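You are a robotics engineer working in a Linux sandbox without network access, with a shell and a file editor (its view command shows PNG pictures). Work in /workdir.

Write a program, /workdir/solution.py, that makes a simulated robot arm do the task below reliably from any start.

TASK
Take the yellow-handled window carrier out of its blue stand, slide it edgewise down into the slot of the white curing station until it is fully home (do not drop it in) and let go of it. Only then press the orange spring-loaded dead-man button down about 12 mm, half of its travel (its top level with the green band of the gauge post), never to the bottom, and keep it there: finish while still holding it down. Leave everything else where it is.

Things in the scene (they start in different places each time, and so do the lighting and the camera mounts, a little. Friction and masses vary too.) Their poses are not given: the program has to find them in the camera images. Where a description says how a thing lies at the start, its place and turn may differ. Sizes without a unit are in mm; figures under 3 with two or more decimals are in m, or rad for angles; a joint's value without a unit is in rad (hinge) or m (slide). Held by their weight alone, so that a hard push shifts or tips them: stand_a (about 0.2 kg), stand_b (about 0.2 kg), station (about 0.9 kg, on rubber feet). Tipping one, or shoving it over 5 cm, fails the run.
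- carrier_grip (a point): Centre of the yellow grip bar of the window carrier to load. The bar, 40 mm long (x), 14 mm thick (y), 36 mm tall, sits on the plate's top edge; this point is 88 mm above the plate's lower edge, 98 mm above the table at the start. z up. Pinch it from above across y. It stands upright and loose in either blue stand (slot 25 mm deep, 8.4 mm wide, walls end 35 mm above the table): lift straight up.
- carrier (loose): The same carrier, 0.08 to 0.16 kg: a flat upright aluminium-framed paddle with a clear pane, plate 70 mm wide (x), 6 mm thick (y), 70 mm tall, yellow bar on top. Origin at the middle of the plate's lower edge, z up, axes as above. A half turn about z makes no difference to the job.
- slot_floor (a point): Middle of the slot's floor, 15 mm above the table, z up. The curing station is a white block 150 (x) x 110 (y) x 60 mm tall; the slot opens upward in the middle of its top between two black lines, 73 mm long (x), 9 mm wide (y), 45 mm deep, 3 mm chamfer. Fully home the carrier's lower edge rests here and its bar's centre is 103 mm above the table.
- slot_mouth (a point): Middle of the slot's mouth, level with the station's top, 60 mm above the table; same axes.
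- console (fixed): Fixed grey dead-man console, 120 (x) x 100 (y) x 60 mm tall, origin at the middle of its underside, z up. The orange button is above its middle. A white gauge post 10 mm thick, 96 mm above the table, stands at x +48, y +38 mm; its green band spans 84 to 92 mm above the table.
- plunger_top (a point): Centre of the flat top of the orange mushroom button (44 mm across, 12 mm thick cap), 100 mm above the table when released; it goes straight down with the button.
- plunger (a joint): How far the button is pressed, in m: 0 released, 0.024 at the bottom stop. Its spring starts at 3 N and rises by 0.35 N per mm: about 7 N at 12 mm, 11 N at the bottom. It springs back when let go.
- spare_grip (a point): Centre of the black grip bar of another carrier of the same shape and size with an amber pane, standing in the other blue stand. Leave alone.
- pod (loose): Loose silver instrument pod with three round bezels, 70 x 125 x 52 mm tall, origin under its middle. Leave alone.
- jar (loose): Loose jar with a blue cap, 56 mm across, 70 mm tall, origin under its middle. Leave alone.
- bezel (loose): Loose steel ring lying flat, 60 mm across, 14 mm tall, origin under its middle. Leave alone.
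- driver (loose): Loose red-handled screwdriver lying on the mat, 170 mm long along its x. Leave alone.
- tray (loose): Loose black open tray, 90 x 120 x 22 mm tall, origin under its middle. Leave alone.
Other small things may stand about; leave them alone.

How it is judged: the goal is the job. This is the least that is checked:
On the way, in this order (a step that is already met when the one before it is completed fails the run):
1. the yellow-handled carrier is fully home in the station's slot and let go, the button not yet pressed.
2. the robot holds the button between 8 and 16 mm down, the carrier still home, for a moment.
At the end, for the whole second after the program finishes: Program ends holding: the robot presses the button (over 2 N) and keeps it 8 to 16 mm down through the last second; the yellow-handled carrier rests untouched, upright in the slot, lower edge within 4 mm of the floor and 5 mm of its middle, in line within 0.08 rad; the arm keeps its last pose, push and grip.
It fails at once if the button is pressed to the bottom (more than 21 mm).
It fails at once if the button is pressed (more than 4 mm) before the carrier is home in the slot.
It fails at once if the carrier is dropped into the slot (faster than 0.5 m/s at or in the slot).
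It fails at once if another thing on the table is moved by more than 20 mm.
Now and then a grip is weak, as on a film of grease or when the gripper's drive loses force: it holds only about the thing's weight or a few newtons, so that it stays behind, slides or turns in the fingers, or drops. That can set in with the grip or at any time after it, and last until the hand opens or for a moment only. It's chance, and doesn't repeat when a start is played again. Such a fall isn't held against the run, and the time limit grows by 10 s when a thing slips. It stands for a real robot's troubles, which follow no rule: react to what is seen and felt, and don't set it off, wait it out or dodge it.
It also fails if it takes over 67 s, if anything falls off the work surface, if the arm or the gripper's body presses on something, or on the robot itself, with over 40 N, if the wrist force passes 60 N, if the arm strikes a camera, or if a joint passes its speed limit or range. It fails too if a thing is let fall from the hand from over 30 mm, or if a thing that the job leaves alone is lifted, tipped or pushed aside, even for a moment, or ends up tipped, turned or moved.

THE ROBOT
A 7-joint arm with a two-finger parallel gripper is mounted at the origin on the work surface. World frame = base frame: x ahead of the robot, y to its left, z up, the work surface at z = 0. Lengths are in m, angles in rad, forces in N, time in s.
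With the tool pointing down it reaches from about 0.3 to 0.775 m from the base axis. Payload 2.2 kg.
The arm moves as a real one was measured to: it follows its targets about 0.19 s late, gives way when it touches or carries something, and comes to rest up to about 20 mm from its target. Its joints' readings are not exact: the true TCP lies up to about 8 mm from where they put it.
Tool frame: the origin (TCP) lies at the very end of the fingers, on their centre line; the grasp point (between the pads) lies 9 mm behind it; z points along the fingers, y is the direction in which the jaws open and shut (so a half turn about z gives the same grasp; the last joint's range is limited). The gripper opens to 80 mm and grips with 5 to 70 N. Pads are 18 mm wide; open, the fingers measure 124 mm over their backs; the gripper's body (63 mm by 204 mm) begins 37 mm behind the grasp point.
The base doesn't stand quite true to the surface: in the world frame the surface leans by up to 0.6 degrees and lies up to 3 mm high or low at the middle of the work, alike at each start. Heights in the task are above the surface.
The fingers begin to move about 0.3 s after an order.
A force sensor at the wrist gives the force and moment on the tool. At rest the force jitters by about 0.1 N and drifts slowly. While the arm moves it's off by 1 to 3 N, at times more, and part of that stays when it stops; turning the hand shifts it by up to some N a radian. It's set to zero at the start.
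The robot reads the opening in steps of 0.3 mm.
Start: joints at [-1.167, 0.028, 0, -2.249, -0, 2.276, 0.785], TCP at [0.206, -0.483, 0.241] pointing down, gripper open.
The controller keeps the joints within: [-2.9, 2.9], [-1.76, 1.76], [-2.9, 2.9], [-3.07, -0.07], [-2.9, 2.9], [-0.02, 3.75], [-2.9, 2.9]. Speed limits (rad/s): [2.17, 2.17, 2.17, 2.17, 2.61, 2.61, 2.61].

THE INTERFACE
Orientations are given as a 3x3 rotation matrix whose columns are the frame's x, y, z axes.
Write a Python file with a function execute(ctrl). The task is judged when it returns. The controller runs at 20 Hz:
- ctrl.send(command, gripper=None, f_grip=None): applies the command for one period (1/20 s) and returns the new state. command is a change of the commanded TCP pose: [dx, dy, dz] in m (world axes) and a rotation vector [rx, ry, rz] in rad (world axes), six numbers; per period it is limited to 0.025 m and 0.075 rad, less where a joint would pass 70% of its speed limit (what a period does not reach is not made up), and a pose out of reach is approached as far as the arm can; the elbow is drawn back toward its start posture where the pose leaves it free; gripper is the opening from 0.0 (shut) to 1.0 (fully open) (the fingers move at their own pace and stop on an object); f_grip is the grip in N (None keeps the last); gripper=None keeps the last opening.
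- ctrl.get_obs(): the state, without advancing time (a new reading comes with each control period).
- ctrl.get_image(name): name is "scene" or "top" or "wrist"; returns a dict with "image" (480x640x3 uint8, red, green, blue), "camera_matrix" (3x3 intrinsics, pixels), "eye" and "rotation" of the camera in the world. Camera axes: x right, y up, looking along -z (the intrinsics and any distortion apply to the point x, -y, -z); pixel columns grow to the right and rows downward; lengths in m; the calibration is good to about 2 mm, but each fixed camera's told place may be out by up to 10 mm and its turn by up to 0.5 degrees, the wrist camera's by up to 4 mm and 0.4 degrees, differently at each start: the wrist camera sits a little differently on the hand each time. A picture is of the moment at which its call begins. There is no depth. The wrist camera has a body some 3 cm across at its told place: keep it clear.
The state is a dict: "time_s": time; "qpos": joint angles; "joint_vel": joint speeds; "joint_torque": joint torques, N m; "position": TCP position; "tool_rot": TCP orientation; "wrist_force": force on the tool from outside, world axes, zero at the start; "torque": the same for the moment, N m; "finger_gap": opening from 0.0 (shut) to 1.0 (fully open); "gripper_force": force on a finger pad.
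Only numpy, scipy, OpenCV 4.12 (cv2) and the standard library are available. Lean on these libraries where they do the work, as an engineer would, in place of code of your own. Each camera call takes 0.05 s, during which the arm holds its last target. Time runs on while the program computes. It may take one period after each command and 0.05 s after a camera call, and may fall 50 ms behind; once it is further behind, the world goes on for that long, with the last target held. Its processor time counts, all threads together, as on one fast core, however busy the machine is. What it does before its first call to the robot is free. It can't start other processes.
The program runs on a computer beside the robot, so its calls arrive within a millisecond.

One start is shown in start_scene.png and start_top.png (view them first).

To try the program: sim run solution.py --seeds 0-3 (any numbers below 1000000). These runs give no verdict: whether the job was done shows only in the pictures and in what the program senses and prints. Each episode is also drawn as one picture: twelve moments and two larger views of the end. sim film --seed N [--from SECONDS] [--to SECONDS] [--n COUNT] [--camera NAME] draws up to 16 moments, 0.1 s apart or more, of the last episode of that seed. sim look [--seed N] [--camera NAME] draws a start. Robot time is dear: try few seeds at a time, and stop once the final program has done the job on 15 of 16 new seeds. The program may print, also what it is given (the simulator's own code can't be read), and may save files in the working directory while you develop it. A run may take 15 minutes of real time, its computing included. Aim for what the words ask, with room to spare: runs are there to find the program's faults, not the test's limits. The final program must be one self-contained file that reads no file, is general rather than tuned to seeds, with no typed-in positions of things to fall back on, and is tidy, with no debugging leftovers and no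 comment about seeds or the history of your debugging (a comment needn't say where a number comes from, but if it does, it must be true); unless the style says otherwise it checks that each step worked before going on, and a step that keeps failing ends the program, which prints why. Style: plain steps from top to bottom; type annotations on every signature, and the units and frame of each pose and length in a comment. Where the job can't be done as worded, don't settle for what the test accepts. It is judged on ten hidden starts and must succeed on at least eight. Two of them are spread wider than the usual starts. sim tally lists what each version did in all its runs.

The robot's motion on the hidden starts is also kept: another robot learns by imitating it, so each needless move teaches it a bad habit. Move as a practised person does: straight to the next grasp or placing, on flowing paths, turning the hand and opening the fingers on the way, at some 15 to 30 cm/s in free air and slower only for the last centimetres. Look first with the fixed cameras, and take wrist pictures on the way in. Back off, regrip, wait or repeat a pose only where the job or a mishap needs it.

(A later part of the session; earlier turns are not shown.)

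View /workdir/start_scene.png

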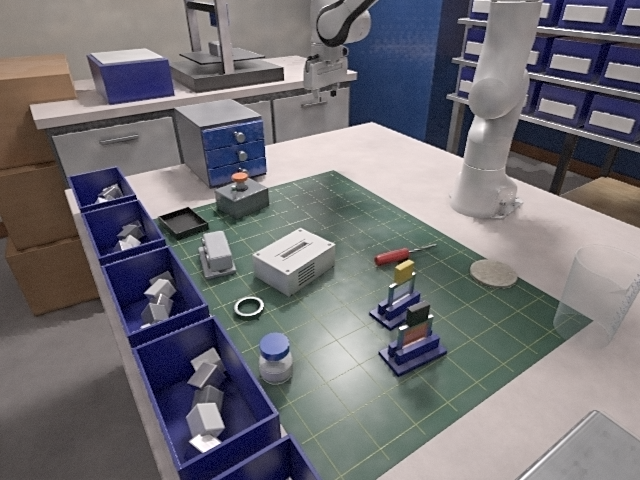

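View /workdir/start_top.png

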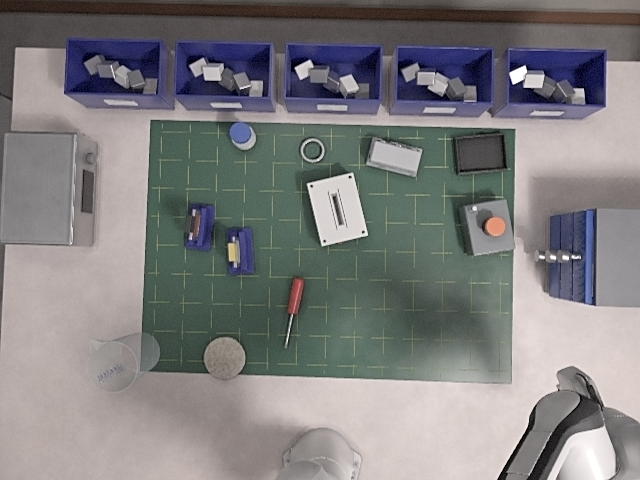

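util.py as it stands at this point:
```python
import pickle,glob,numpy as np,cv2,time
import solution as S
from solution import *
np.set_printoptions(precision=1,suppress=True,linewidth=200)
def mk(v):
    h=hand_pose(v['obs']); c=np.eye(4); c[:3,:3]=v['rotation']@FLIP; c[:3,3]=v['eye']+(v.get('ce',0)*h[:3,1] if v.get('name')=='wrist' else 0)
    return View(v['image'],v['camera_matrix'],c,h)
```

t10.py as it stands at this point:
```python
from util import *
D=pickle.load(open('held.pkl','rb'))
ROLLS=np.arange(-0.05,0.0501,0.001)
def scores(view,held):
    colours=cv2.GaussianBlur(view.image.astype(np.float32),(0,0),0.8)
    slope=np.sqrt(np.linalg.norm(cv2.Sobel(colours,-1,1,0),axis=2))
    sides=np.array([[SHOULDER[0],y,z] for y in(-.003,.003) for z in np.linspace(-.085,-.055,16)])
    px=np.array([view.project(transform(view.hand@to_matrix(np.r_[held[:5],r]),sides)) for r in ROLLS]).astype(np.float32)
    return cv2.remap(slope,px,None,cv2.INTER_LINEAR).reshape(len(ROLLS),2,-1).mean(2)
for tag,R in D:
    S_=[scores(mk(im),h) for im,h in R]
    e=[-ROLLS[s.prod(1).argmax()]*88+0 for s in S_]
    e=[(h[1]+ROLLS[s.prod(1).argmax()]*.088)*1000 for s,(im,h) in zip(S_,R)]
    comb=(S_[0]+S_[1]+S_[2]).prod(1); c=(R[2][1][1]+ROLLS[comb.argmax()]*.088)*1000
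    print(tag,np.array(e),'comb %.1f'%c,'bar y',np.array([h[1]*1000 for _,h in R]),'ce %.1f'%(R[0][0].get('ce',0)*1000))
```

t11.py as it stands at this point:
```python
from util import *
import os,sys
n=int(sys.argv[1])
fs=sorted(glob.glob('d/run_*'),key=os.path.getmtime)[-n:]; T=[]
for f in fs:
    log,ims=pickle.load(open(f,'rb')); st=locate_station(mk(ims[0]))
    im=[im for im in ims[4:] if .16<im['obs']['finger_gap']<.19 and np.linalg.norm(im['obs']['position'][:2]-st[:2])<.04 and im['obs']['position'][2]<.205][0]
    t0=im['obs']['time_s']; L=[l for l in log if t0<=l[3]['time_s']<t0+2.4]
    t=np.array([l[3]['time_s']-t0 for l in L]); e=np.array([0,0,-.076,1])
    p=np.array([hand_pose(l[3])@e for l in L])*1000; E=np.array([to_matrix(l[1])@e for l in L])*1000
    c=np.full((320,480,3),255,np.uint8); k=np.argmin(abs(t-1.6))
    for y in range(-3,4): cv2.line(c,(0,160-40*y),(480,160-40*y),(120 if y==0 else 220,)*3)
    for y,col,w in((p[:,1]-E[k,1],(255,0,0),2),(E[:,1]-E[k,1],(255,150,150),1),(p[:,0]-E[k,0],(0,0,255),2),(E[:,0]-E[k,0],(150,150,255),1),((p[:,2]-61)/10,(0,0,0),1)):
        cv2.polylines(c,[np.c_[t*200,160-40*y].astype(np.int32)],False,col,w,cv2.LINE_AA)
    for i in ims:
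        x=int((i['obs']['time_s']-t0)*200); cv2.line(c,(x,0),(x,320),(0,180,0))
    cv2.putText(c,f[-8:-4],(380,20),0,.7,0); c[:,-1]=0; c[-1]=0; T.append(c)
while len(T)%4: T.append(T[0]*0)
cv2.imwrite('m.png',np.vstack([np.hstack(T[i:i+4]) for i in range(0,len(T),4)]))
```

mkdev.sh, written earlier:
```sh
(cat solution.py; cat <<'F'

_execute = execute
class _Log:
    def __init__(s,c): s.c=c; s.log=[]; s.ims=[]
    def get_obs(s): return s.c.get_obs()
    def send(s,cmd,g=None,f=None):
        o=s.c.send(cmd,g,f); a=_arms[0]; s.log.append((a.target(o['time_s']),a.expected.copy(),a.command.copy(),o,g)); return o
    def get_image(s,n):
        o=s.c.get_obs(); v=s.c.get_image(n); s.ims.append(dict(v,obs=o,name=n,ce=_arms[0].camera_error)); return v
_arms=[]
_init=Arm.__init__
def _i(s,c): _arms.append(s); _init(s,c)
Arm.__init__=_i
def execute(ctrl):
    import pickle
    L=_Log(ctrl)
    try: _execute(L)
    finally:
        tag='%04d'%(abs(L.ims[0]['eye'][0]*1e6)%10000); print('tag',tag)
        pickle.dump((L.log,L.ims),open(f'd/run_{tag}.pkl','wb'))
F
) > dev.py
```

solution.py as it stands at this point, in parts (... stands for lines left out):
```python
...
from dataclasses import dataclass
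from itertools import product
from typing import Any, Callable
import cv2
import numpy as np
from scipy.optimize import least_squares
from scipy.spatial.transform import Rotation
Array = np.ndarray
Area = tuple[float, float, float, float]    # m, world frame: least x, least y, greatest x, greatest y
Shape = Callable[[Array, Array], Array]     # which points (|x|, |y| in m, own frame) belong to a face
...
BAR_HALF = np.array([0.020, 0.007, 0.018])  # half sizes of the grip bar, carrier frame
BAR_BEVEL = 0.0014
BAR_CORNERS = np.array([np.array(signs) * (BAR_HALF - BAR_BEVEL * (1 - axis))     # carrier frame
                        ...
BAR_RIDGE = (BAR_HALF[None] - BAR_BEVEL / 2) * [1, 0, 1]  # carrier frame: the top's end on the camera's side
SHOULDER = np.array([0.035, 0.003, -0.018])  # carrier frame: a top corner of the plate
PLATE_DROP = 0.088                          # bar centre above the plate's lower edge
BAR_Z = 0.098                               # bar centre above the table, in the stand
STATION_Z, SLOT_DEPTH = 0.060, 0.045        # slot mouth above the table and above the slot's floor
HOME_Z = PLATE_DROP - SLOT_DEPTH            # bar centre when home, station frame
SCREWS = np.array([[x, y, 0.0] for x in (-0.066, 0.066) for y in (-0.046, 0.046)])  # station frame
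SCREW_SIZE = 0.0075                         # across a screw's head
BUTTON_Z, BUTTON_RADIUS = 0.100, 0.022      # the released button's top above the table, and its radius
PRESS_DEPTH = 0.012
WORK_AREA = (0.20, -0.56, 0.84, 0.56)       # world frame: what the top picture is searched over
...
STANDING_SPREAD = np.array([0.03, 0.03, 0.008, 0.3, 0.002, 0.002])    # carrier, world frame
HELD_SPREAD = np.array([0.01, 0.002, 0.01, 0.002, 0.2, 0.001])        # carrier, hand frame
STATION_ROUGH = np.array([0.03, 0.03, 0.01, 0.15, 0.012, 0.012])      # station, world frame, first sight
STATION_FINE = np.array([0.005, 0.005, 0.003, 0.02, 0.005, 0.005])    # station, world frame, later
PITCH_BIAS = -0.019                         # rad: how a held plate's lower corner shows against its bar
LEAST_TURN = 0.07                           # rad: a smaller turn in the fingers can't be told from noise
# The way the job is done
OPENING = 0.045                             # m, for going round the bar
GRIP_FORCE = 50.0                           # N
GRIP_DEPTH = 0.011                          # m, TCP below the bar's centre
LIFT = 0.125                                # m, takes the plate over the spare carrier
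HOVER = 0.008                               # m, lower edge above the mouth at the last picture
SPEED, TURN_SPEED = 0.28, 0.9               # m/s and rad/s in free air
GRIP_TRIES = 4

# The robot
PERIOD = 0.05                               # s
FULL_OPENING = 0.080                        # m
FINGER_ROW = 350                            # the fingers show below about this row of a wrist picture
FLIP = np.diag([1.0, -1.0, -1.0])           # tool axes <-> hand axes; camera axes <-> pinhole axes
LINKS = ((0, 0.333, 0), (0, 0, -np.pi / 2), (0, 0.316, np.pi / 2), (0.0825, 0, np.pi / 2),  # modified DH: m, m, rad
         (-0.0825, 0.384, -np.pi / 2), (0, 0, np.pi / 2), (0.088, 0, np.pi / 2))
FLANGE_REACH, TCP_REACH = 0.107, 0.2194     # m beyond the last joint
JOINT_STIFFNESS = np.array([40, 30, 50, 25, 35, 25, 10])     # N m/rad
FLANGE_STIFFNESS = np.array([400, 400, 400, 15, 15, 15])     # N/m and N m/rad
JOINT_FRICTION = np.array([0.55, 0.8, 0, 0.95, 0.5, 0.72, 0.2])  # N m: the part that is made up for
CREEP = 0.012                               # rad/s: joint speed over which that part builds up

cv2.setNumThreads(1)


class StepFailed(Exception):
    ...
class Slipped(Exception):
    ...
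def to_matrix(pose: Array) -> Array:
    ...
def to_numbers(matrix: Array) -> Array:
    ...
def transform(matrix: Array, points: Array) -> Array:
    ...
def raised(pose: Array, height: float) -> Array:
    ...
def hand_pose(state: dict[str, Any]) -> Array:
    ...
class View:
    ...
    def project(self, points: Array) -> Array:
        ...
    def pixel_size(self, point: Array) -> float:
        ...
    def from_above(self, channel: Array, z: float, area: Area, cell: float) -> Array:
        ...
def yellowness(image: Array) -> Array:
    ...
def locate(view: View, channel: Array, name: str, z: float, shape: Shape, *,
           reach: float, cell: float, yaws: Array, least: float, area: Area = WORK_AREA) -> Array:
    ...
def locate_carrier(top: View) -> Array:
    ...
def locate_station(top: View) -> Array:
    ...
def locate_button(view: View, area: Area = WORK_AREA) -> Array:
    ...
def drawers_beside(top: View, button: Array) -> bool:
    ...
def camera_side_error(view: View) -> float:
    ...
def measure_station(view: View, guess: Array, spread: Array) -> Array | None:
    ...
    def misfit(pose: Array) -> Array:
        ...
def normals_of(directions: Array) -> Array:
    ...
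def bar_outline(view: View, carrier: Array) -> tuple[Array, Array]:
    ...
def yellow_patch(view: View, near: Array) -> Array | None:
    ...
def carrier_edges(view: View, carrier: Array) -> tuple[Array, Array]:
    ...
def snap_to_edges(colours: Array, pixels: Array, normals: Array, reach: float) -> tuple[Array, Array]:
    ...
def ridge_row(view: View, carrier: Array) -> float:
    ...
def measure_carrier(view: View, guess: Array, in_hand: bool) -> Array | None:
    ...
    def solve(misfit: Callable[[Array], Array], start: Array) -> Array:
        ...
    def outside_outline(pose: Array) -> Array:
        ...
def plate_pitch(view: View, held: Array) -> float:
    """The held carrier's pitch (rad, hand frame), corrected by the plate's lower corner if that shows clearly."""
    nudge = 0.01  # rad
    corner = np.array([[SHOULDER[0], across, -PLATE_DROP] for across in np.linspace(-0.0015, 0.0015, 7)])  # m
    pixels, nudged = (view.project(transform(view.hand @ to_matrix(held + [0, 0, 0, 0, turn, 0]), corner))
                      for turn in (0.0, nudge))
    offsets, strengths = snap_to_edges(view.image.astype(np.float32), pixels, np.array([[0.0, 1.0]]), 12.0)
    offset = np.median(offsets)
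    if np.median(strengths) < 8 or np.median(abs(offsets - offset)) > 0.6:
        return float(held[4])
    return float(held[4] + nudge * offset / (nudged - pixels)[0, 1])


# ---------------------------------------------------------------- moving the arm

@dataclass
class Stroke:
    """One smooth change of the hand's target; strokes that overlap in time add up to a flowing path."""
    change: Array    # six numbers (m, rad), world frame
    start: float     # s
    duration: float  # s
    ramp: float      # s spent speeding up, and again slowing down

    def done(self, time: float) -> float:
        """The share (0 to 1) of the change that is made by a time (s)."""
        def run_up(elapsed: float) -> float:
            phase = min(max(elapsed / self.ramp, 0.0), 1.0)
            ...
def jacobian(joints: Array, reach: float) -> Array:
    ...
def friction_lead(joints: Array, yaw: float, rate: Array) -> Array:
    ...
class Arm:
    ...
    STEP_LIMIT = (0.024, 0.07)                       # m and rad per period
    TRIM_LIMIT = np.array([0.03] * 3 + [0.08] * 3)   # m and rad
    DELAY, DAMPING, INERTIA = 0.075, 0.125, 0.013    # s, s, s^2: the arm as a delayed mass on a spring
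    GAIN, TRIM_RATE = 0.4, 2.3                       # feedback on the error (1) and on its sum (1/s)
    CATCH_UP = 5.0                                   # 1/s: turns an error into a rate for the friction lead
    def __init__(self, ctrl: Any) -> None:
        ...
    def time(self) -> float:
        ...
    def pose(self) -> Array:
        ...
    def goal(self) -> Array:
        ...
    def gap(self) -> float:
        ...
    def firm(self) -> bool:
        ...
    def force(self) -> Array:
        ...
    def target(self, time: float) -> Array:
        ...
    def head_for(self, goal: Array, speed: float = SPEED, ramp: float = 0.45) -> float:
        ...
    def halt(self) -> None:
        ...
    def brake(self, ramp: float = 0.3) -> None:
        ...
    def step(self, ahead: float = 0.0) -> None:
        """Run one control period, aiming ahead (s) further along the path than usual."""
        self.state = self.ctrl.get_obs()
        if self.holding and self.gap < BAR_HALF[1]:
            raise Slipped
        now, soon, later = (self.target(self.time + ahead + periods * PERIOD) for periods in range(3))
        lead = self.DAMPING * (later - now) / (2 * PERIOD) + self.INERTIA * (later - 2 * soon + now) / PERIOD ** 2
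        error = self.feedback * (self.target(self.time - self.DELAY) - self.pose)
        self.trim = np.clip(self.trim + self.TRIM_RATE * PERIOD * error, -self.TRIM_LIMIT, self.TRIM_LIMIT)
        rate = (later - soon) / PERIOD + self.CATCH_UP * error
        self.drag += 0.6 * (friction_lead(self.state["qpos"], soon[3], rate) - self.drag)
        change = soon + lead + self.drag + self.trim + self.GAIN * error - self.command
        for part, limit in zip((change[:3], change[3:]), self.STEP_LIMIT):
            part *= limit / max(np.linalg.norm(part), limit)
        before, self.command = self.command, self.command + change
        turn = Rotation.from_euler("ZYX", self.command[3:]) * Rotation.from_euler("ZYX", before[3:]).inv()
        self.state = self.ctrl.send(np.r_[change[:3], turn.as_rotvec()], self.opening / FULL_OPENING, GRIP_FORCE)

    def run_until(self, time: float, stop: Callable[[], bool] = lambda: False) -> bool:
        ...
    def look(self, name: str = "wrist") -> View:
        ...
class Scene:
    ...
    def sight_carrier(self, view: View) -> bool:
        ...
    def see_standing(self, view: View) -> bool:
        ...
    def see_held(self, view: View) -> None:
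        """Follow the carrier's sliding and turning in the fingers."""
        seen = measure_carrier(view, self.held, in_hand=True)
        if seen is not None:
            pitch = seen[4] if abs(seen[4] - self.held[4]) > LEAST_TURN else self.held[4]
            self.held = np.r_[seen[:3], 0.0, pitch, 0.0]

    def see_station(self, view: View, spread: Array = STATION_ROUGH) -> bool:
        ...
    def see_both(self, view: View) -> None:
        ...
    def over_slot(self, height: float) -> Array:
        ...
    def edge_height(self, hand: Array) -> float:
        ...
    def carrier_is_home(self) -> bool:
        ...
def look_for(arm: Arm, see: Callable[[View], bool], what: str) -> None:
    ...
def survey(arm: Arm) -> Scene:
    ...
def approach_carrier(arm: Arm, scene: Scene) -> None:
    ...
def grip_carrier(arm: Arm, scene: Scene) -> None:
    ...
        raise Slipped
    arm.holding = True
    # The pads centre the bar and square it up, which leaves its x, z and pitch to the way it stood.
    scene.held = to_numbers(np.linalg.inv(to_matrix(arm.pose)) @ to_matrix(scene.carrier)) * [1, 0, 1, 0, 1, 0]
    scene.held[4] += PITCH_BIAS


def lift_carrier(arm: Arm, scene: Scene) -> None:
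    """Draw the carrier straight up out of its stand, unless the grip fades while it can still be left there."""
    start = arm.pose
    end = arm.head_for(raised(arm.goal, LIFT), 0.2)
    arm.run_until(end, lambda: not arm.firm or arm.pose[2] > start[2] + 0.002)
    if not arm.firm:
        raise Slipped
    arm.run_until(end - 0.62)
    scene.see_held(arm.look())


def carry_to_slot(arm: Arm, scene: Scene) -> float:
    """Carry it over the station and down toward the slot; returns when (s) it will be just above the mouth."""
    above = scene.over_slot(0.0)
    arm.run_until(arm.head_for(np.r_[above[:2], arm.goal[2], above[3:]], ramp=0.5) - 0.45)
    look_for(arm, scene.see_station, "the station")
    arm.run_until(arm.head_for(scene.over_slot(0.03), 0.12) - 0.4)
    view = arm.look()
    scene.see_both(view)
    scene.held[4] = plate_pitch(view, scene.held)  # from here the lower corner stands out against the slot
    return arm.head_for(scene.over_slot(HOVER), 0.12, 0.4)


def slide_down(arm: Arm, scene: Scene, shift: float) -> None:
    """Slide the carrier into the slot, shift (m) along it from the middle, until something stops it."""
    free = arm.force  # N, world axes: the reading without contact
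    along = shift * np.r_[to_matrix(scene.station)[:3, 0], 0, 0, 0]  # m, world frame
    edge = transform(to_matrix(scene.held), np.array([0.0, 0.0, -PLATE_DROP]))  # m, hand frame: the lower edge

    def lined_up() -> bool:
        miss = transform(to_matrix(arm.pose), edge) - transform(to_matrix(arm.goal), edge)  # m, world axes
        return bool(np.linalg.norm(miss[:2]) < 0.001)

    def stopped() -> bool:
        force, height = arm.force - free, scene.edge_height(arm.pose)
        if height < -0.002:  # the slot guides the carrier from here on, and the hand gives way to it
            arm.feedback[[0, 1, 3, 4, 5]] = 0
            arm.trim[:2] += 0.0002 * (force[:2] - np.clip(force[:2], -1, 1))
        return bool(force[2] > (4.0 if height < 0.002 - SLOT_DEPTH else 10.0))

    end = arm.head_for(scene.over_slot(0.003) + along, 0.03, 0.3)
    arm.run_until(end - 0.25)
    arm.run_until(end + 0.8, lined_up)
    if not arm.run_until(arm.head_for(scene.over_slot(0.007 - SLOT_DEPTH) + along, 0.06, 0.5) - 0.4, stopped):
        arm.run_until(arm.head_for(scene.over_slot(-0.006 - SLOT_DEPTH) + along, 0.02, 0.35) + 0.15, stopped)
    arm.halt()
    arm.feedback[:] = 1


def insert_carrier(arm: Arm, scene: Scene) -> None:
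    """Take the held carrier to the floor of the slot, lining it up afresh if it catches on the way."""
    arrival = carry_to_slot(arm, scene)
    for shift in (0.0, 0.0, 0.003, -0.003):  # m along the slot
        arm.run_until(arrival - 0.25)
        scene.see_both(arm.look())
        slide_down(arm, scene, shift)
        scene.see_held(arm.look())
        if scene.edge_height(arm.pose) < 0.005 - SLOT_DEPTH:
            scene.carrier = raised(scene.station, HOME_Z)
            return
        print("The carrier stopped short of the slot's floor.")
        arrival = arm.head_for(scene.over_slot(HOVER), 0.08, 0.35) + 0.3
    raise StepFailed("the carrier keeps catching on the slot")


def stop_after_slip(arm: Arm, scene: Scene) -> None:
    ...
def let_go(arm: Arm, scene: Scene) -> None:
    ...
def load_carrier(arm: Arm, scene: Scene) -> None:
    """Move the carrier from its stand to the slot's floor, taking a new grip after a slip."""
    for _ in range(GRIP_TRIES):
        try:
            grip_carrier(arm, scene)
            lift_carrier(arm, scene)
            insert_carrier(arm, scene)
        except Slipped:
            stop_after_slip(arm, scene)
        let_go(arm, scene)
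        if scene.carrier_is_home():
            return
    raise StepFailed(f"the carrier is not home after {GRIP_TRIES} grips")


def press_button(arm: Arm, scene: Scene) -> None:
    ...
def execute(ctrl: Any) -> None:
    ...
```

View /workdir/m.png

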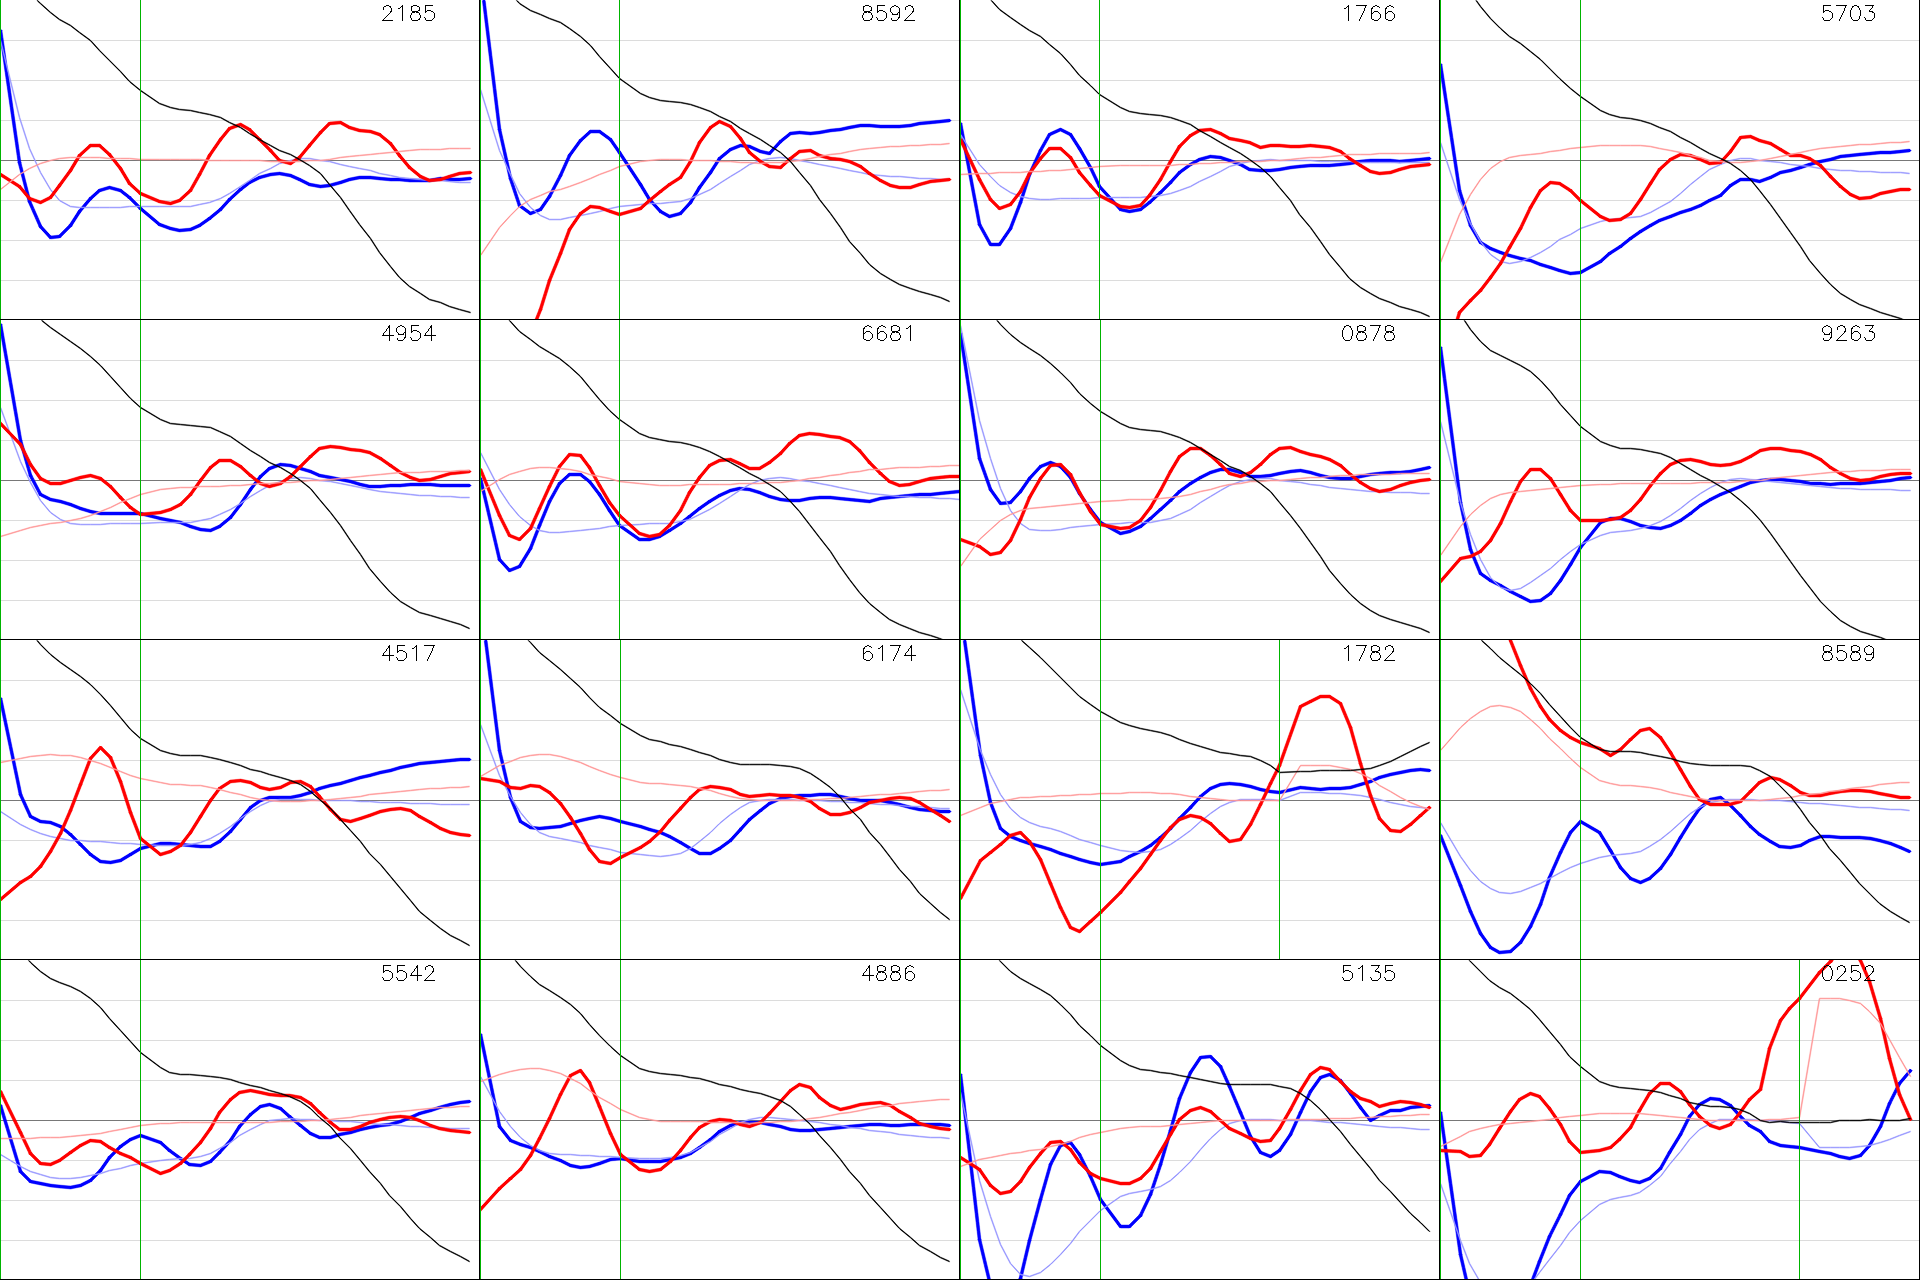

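```bash
cd /workdir && cp solution.py v12.py && python - <<'E'
s=open('solution.py').read()
def rep(a,b):
    global s
    assert s.count(a)==1,a
    s=s.replace(a,b)
rep("np.array([0.55, 0.8, 0, 0.95, 0.5, 0.72, 0.2])  #","np.array([0.3, 0.8, 0, 0.95, 0.5, 0.72, 0.2])  #")
rep('''    return float(held[4] + nudge * offset / (nudged - pixels)[0, 1])
''','''    return float(held[4] + nudge * offset / (nudged - pixels)[0, 1])


def plate_roll(views: list[View], held: Array) -> float:
    """The held carrier's roll (rad, hand frame): the one that lays both sides of the plate's end on edges.

    The plate keeps its place in the pictures of one grip while the ground changes, so their edges are added.
    """
    rolls = np.linspace(-0.04, 0.04, 41)  # rad
    sides = np.array([[SHOULDER[0], side * SHOULDER[1], height - PLATE_DROP]  # m, carrier frame
                      for side in (-1, 1) for height in np.linspace(0.003, 0.033, 16)])
    points = np.vstack([transform(to_matrix(np.r_[held[:5], roll]), sides) for roll in rolls])  # m, hand frame
    pixels = views[-1].project(transform(views[-1].hand, points)).astype(np.float32).reshape(len(rolls), -1, 2)
    slopes = [cv2.Sobel(cv2.GaussianBlur(view.image, (0, 0), 0.8), cv2.CV_32F, 1, 0) for view in views]
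    edges = sum(np.sqrt(np.linalg.norm(cv2.remap(slope, pixels, None, cv2.INTER_LINEAR), axis=2)) for slope in slopes)
    return float(rolls[edges.reshape(len(rolls), 2, -1).mean(axis=2).prod(axis=1).argmax()])
''')
rep("self.held = np.r_[seen[:3], 0.0, pitch, 0.0]","self.held = np.r_[seen[:3], 0.0, pitch, self.held[5]]")
rep('''def lift_carrier(arm: Arm, scene: Scene) -> None:
    """Draw the carrier straight up out of its stand, unless the grip fades while it can still be left there."""
''','''def lift_carrier(arm: Arm, scene: Scene) -> View:
    """Draw the carrier straight up out of its stand; returns a picture of it in the fingers.

    If the grip fades while the carrier can still be left in the stand, it is left there.
    """
''')
rep('''    arm.run_until(end - 0.62)
    scene.see_held(arm.look())
''','''    arm.run_until(end - 0.62)
    view = arm.look()
    scene.see_held(view)
    scene.held[5] = plate_roll([view], scene.held)
    return view
''')
rep("def carry_to_slot(arm: Arm, scene: Scene) -> float:","def carry_to_slot(arm: Arm, scene: Scene, lifted: View) -> float:")
rep('''against the slot
''','''against the slot
    scene.held[5] = plate_roll([lifted, view], scene.held)
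''')
rep('''def slide_down(arm: Arm, scene: Scene, shift: float) -> None:
    """Slide the carrier into the slot, shift (m) along it from the middle, until something stops it."""''','''def slide_down(arm: Arm, scene: Scene, shift: Array) -> None:
    """Slide the carrier into the slot, aiming shift (m, station frame) off its middle, until something stops it."""''')
rep("    along = shift * np.r_[to_matrix(scene.station)[:3, 0], 0, 0, 0]  # m, world frame","    aside = np.r_[to_matrix(scene.station)[:3, :3] @ shift, 0, 0, 0]  # m, world axes")
s=s.replace(") + along,",") + aside,")
rep('''def insert_carrier(arm: Arm, scene: Scene) -> None:
    """Take the held carrier to the floor of the slot, lining it up afresh if it catches on the way."""
    arrival = carry_to_slot(arm, scene)
    for shift in (0.0, 0.0, 0.003, -0.003):  # m along the slot
''','''def insert_carrier(arm: Arm, scene: Scene, arrival: float) -> None:
    """Take the carrier, over the mouth at arrival (s), to the slot's floor; line it up afresh if it catches."""
    for shift in AIMS:
''')
rep('''            lift_carrier(arm, scene)
            insert_carrier(arm, scene)
''','''            lifted = lift_carrier(arm, scene)
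            arrival = carry_to_slot(arm, scene, lifted)
            insert_carrier(arm, scene, arrival)
''')
rep('''GRIP_TRIES = 4
''','''GRIP_TRIES = 4
AIMS = 0.001 * np.array([[0, 0, 0], [0, 0, 0], [0, 1.5, 0], [0, -1.5, 0],       # m, station frame: where the
                         [2.5, 0, 0], [-2.5, 0, 0], [0, 3, 0], [0, -3, 0]])     # plate is aimed, try by try
''')
open('solution.py','w').write(s)
E
cat > t10.py <<'E'
from util import *
D=pickle.load(open('held.pkl','rb')); o=[]
for tag,R in D:
    V=[mk(im) for im,h in R]; h=R[2][1]; t=time.process_time(); b=plate_roll([V[0],V[2]],h); t=time.process_time()-t
    o.append([plate_roll(V[:1],R[0][1])*88,b*88,plate_roll(V,h)*88,t*1000])
print(np.array(o).T)
E
python t10.py; python tune3.py "[dict(f=[j,.8,0,.95,.5,.72,.2]) for j in (0,.3,.55)]"
```

```text
[[-0.4  0.4  0.7  0.   0.9  0.9  0.   0.9  1.2 -2.1  1.4  0.5  0.4 -0.2  0.5  0.7 -0.4  0.   1.1  1.4  1.4  0.4  0.4  1.4 -0.5  1.1  1.2  1.1 -0.9  1.2  1.2  0.5  1.1  0.4 -0.9  0.9 -0.5  0.2 -0.2
   0.9  0.4  1.4  1.9 -0.7 -0.5  1.1  0.2  0.5]
 [-0.7  0.4  0.4  0.   0.9  0.9  0.   0.9  0.9 -2.3  0.9  0.5  0.5 -0.4 -0.4  0.2 -0.4  0.   1.1  1.1  1.6  0.2  0.4  1.1 -0.4  0.9  1.4  0.9 -1.2  1.2  1.1  0.4  0.7  0.2 -0.9  0.7 -0.5  0.7 -0.2
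   0.7  0.4  1.2  1.6 -0.7 -0.2  0.5  0.2  0.5]
 [-0.9  0.4  0.4  0.   0.7  0.9  0.2  1.1  0.9 -2.3  0.9  0.5  0.5 -0.4 -0.4  0.2 -0.2  0.   1.1  1.1  1.6  0.2  0.4  1.1 -0.5  0.7  1.6  0.9 -0.7  1.2  1.1  0.4  0.7  0.4 -0.9  0.7 -0.5  0.7  0.
   0.9  0.4  1.1  1.2 -0.9 -0.2  0.2  0.2  0.5]
 [16.7 11.7 11.1 10.5 10.8 11.4  9.5 10.3 11.7 11.8 11.3 12.9 11.  10.8 14.7 12.8 12.5 11.9 14.1 10.6  9.9  8.7 14.8 12.8 13.5 10.4 14.4 12.2  9.8 10.9 13.2 13.9 13.4 11.2 11.5 13.3  8.3 10.5 10.2
  11.3 11.8 10.  11.  10.3  9.9 12.   9.   9.8]]
grip xyz | lift xy | mouth xy | track xyz pitch | rough
[0.5 0.7 0.6 2.3 2.  0.4 0.4 1.9 2.3 1.3 5.1 2.9] max mouth [0.9 0.8] {'f': [0, 0.8, 0, 0.95, 0.5, 0.72, 0.2]}
[0.5 0.6 0.5 2.5 1.6 0.5 0.4 2.  2.4 1.3 5.1 2.9] max mouth [0.9 0.6] {'f': [0.3, 0.8, 0, 0.95, 0.5, 0.72, 0.2]}
[0.5 0.5 0.5 2.7 1.2 0.6 0.5 2.1 2.4 1.3 5.1 2.9] max mouth [0.9 0.7] {'f': [0.55, 0.8, 0, 0.95, 0.5, 0.72, 0.2]}
```

```bash
cd /workdir && sh mkdev.sh && sim run dev.py --seeds 41,47-52 2>&1 | grep -v -e drawn -e printed; python t11.py 7
```

View /workdir/m.png

```text
seed 41: ran (16.7 s, 0.05 s of it while the program computed)
  peaks (forces smoothed over 0.04 s; joint_speed as a share of its limit): {'wrist_N': 7.51, 'joint_speed': 0.37}
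    10.65 mouth [0.3 0. ] maxF [0.9 0.7 0.6] [-1.3  0.4  4.4] h -46.5
       rel [ 0.6 -0.3 42.7] False
    The carrier is home and the button is held 11.7 mm down with 6.9 N.
    tag 1782
seed 47: ran (17.05 s)
  peaks (forces smoothed over 0.04 s; joint_speed as a share of its limit): {'wrist_N': 7.21, 'joint_speed': 0.31}
    11.00 mouth [ 0.7 -0.2] maxF [0.6 1.6 3.9] [-0.5  0.9  4.1] h -45.4
       rel [ 1.9  1.3 47.1] False
    The carrier is home and the button is held 12.2 mm down with 6.9 N.
    tag 0252
seed 48: ran (20.2 s, 0.05 s of it while the program computed)
  peaks (forces smoothed over 0.04 s; joint_speed as a share of its limit): {'wrist_N': 7.62, 'joint_speed': 0.32}
    The grip on the carrier slipped.
       rel [-135.9  273.    38. ] False
    10.80 carrier True [ -0.1  -0.1  -3.7  -0.6 -25.8  -0.2] 50
    13.70 mouth [0.3 0.3] maxF [0.8 0.5 1. ] [-3.2 -0.1  5.3] h -46.3
       rel [ 0.4  1.  42.9] False
    The carrier is home and the button is held 12.2 mm down with 7.0 N.
    tag 5581
seed 49: ran (17.15 s, 0.05 s of it while the program computed)
  peaks (forces smoothed over 0.04 s; joint_speed as a share of its limit): {'wrist_N': 7.53, 'joint_speed': 0.55}
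    10.30 mouth [ 0.5 -0.1] maxF [0.5 0.5 1.3] [-3.3 -0.1 10. ] h -45.7
       rel [ 1.9  1.8 46. ] True
    The carrier is home and the button is held 12.3 mm down with 6.8 N.
    tag 8290
seed 50: ran (17.9 s, 0.05 s of it while the program computed)
  peaks (forces smoothed over 0.04 s; joint_speed as a share of its limit): {'wrist_N': 7.6, 'joint_speed': 0.48}
    10.80 mouth [ 0.6 -0.3] maxF [1.  0.5 1.2] [-0.5  0.4  6. ] h -46.3
       rel [ 0.1 -0.6 43.9] True
    The carrier is home and the button is held 12.1 mm down with 6.9 N.
    tag 2177
seed 51: ran (17.55 s)
  peaks (forces smoothed over 0.04 s; joint_speed as a share of its limit): {'wrist_N': 7.28, 'joint_speed': 0.32}
    11.50 mouth [ 0.4 -0.5] maxF [1.2 0.8 3.7] [-1.6  0.3  4.6] h -46.0
       rel [ 1.2 -0.8 42.7] False
    The carrier is home and the button is held 12.2 mm down with 7.4 N.
    tag 8850
seed 52: ran (17.41 s, 0.06 s of it while the program computed)
  peaks (forces smoothed over 0.04 s; joint_speed as a share of its limit): {'wrist_N': 7.39, 'joint_speed': 0.38}
    11.36 mouth [ 0.1 -0.3] maxF [0.9 0.6 3.8] [-1.   0.   4.1] h -46.0
       rel [ 0.2 -0.9 42.3] False
    The carrier is home and the button is held 12.3 mm down with 7.9 N.
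    tag 8255
7 run
```

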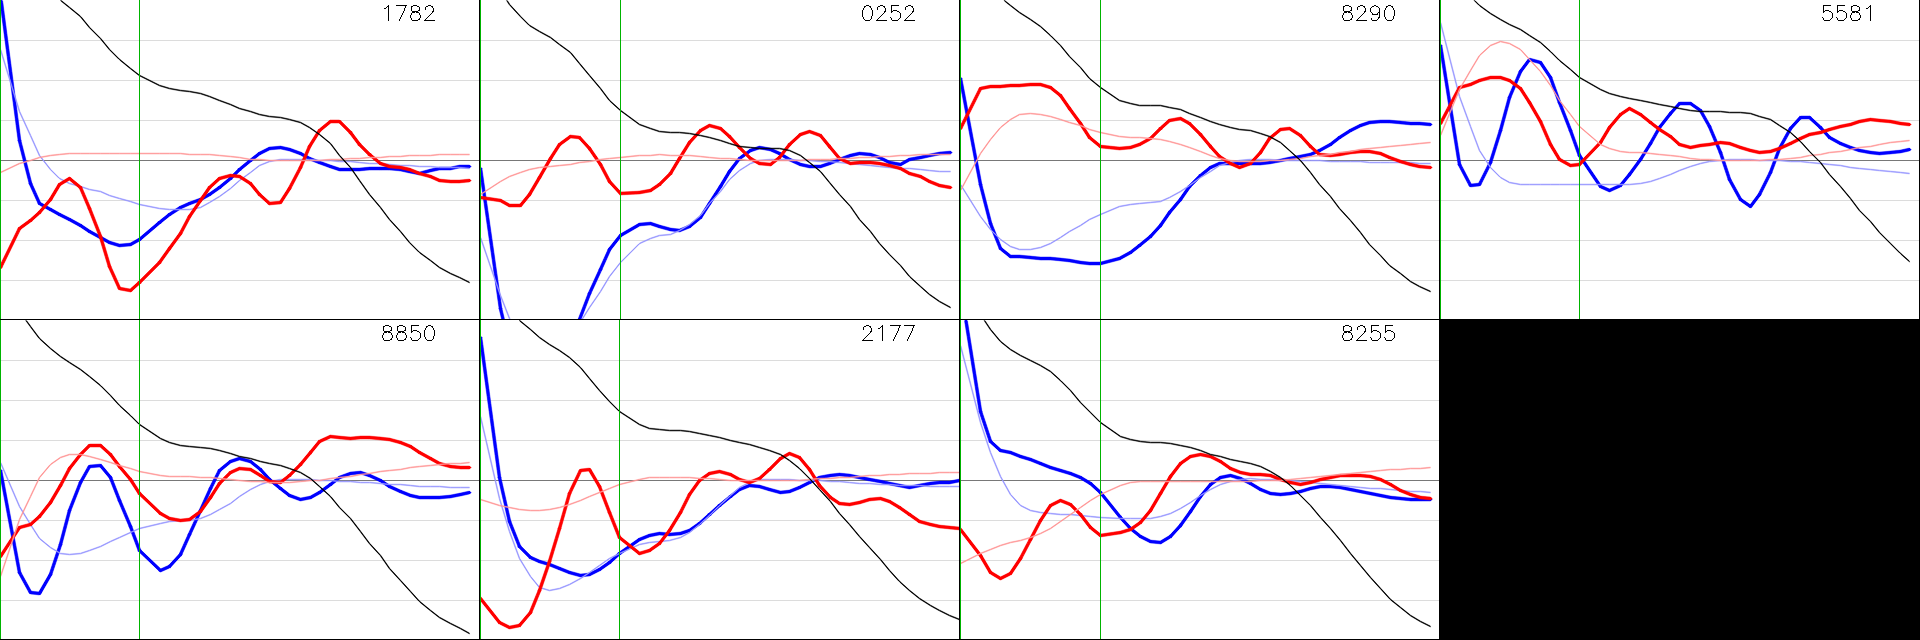

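```bash
cd /workdir && cat surr.py; cat > tune4.py <<'E'
from util import *
from surr import Sur
from multiprocessing import Pool
import inspect,textwrap
src=textwrap.dedent(inspect.getsource(Arm.step))
src=src.replace("    self.trim = np.clip","    raw=error; fore=error+self.TD*(error-getattr(self,'le',error))/PERIOD; self.le=error\n    self.trim = np.clip").replace("CATCH_UP * error","CATCH_UP * fore").replace("GAIN * error","GAIN * fore").replace("0.6 *","self.SM *")
exec(src,S.__dict__); Arm.step=S.step
F0=S.JOINT_FRICTION.copy()
def trial(a):
    cfg,seed=a; r=np.random.default_rng(seed)
    Arm.CATCH_UP=cfg.get('cu',5); Arm.SM=cfg.get('sm',.6); Arm.GAIN=cfg.get('kp',.4); Arm.TRIM_RATE=cfg.get('ki',2.3); Arm.TD=cfg.get('td',0)
    s=Sur(ns=cfg.get('ns',.03),delay=cfg.get('dl',.095),f=np.array((.9,.95,.9,1.13,.7,.86,.46))*r.uniform(.7,1.15,7)); arm=Arm(s); log=[]
    def run(t,stop=lambda:False):
        while arm.time<t-.025 and not stop(): arm.step(); log.append(np.r_[arm.pose-arm.target(arm.time-arm.DELAY),arm.command])
    def look(): arm.step(.025); s.adv(); arm.state=s.get_obs()
    c=np.array([r.uniform(.42,.62),r.uniform(.1,.35),.1,r.uniform(-.4,.4),0,0]); st=np.array([r.uniform(.42,.62),r.uniform(-.2,.03),.14,r.uniform(-.3,.3),0,-.008])
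    n=lambda k:r.normal(size=6)*[k,k,k/2,k*5,0,0]
    e=arm.head_for(raised(c+n(.008),.08),ramp=.6); run(e-.38); look(); e=arm.head_for(raised(c+n(.001),.03),.12); run(e-.38); look(); e=arm.head_for(raised(c,-.012),.12); run(e+.35)
    g=arm.pose-arm.goal; k=len(log); s.F[2]=-1.2
    e=arm.head_for(raised(arm.goal,.125),.2); run(e-.62); li=abs(np.array(log[k:])[:,:2]).max(0); look()
    e=arm.head_for(raised(st+n(.004),.075),ramp=.5); run(e-.45); look(); e=arm.head_for(raised(st+n(.001),.03),.12); run(e-.4); look()
    miss=lambda:(to_matrix(arm.pose)@[0,0,-.075,1]-to_matrix(raised(st,arm.pose[2]-st[2]))@[0,0,-.075,1])[:2]
    e=arm.head_for(raised(st+[0,-.0015,0,0,0,0],.008),.12,.4); run(e-.25); look(); k=len(log); e=arm.head_for(raised(st,.003),.03,.3); run(e-.25); run(e+.8,lambda:np.linalg.norm(miss())<.001); e=arm.head_for(raised(st,-.038),.06,.5)
    M=[]
    while arm.pose[2]>st[2]-.004:
        run(arm.time+.05)
        if arm.pose[2]<st[2]+.001: M.append(miss())
    m=abs(np.array(M)).max(0)
    L=np.array(log)
    return np.r_[g[:3],li,m,L[k:,:2].std(0),L[:,:3].std(0),L[:,4].std(),np.diff(L[:,6:9],3,axis=0).std()]
if __name__=='__main__':
  import sys
  np.set_printoptions(precision=2)
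  with Pool(4) as p:
    print('grip xyz | lift xy | mouth xy | end xy | track xyz pitch | rough')
    for cfg in eval(sys.argv[1]):
        R=np.array(p.map(trial,[(cfg,i) for i in range(16)]))*1000; print(np.sqrt((R**2).mean(0)),'max mouth',abs(R[:,5:7]).max(0),cfg,flush=True)
E
time python tune4.py "[{},dict(td=.05),dict(td=.1),dict(td=.15),dict(td=.1,sm=.8),dict(cu=2.5),dict(cu=2.5,td=.1),dict(kp=.2,td=.1),dict(dl=.11),dict(dl=.11,td=.1)]"
```

```text
import numpy as np
from scipy.spatial.transform import Rotation as Rot
from kin import fk,DH
Q0=np.array([-1.167,0.028,0,-2.249,0,2.276,0.785])
ms=[4.97,.647,3.229,3.588,1.226,1.667,1.6]; cs=[(.004,.002,-.048),(-.003,-.029,.003),(.0275,.039,-.0665),(-.053,.104,.027),(-.012,.041,-.038),(.06,-.014,-.0105),(.0,0,.11)]; Is=[.01,.015,.03,.022,.02,.004,.008]
def mass(q,arm):
    T=np.eye(4);Z=[];P=[];M=np.diag(arm).copy()
    for i,((a,d,al),t) in enumerate(zip(DH,q)):
        ca,sa,c,s=np.cos(al),np.sin(al),np.cos(t),np.sin(t)
        T=T@np.array([[c,-s,0,a],[s*ca,c*ca,-sa,-d*sa],[s*sa,c*sa,ca,d*ca],[0,0,0,1]]); Z.append(T[:3,2]);P.append(T[:3,3])
        p=T[:3,:3]@cs[i]+T[:3,3]; Jv=np.cross(Z,p-np.array(P)); M[:i+1,:i+1]+=ms[i]*Jv@Jv.T+Is[i]*np.array(Z)@np.array(Z).T
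    return M
class Sur:
    def __init__(s,delay=.06,ns=.03,f=(.9,.95,.9,1.13,.7,.86,.46),b=(0,-.5,0,-.38,0,-.09,.06),arm=.1):
        s.qd=Q0.copy(); s.q=Q0+[0,.0047,0,.001,0,0,0]; s.v=np.zeros(7); s.t=0; s.buf=[Q0.copy()]*int(round(delay/.005)); s.ns=ns; s.f=np.array(f); s.b=np.array(b); s.arm=np.ones(7)*arm; s.p,s.R=s.pose(s.qd); s.F=np.zeros(3); s.fr=np.zeros(7)
    def pose(s,q):
        p,R,_=fk(q); return p,R@Rot.from_euler('z',-np.pi/4).as_matrix()
    def get_obs(s):
        p,R=s.pose(s.q); return dict(time_s=s.t,qpos=s.q.copy(),joint_vel=s.v.copy(),position=p,tool_rot=R,finger_gap=.175,wrist_force=np.zeros(3),gripper_force=50)
    def adv(s):
        J=fk(s.q,.107)[2]; M=mass(s.q,s.arm); Mi=np.linalg.inv(M)
        K=np.diag([40,30,50,25,35,25,10.])+J.T@np.diag([400]*3+[15]*3)@J; D=np.diag([4,6,5,5,3,2,1.])+J.T@np.diag([37]*3+[2]*3)@J
        for _ in range(10):
            s.buf.append(s.qd.copy()); w=s.buf.pop(0)
            v=s.v+.005*Mi@(K@(w-s.q)-D@s.v-s.b+J[:3].T@s.F+s.fr)
            for it in range(4):
                for j in range(7):
                    n=min(max(s.fr[j]-v[j]/(.005*Mi[j,j]),-s.f[j]),s.f[j]); v+=.005*Mi[:,j]*(n-s.fr[j]); s.fr[j]=n
            s.v=v; s.q=s.q+.005*v
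        s.t+=.05
    def send(s,c,g=None,f=None):
        s.p=s.p+c[:3]; s.R=Rot.from_rotvec(c[3:]).as_matrix()@s.R
        for i in range(2):
            p,R=s.pose(s.qd); J=fk(s.qd)[2]; Jp=np.linalg.pinv(J)
            s.qd=s.qd+Jp@np.r_[s.p-p,Rot.from_matrix(s.R@R.T).as_rotvec()]+(i==0)*s.ns*(np.eye(7)-Jp@J)@(Q0-s.qd)
        s.adv(); return s.get_obs()
if __name__=='__main__':
    from util import *
    for kw in (dict(),dict(delay=.04),dict(delay=.08),dict(ns=.015),dict(ns=.06),dict(arm=.25),dict(arm=.25,delay=.04)):
        E=[];EQ=[]
        for tag in ('7914','7935'):
            log=pickle.load(open(f'd/run_{tag}.pkl','rb'))[0]; s=Sur(**kw); prev=to_numbers(hand_pose(log[0][3])); t=log[0][3]['time_s']-.05
            for T,_,C,o,g in log:
                if o['time_s']>5.3: break
                if o['time_s']-t>.075: s.adv()
                t=o['time_s']; r=s.send(np.r_[C[:3]-prev[:3],(Rotation.from_euler('ZYX',C[3:])*Rotation.from_euler('ZYX',prev[3:]).inv()).as_rotvec()]); prev=C
                E.append(to_numbers(hand_pose(r))-to_numbers(hand_pose(o))); EQ.append(r['qpos']-o['qpos'])
        print(kw,np.std(E,0)*1000,np.mean(E,0)*1000,np.std(EQ,0)*1000)
grip xyz | lift xy | mouth xy | end xy | track xyz pitch | rough
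[0.3  0.75 0.44 1.96 1.61 0.71 0.86 0.44 0.53 1.9  2.33 1.36 4.74 2.8 ] max mouth [1.3  1.54] {}
[0.32 0.46 0.38 1.93 1.86 0.64 0.82 0.33 0.41 1.84 2.2  1.27 4.57 2.83] max mouth [1.29 1.24] {'td': 0.05}
[0.43 0.3  0.24 1.93 1.9  0.56 0.73 0.25 0.39 1.79 2.12 1.22 4.46 2.91] max mouth [1.26 0.97] {'td': 0.1}
[0.57 0.32 0.23 1.96 1.85 0.52 0.62 0.23 0.39 1.76 2.06 1.18 4.41 3.05] max mouth [1.28 0.85] {'td': 0.15}
[0.45 0.24 0.27 1.89 1.91 0.56 0.72 0.25 0.39 1.77 2.1  1.22 4.36 3.07] max mouth [1.27 0.93] {'td': 0.1, 'sm': 0.8}
[0.7  0.45 0.53 2.23 1.89 0.82 0.93 0.45 0.52 1.94 2.34 1.36 4.8  2.83] max mouth [1.22 1.65] {'cu': 2.5}
[0.59 0.4  0.4  2.13 1.98 0.71 0.78 0.3  0.39 1.82 2.12 1.23 4.52 2.9 ] max mouth [1.28 0.95] {'cu': 2.5, 'td': 0.1}
[0.5  0.42 0.3  2.03 1.9  0.5  0.84 0.28 0.39 2.02 2.41 1.38 5.02 2.85] max mouth [0.97 1.35] {'kp': 0.2, 'td': 0.1}
[0.6  0.7  0.75 2.2  1.67 0.71 0.93 0.44 0.61 1.91 1.84 1.31 5.03 2.8 ] max mouth [1.37 1.86] {'dl': 0.11}
[0.55 0.47 0.66 2.07 1.88 0.63 0.94 0.29 0.41 1.76 1.66 1.21 4.68 2.82] max mouth [1.22 1.46] {'dl': 0.11, 'td': 0.1}

real	0m32.296s
user	1m59.030s
sys	0m0.279s
```

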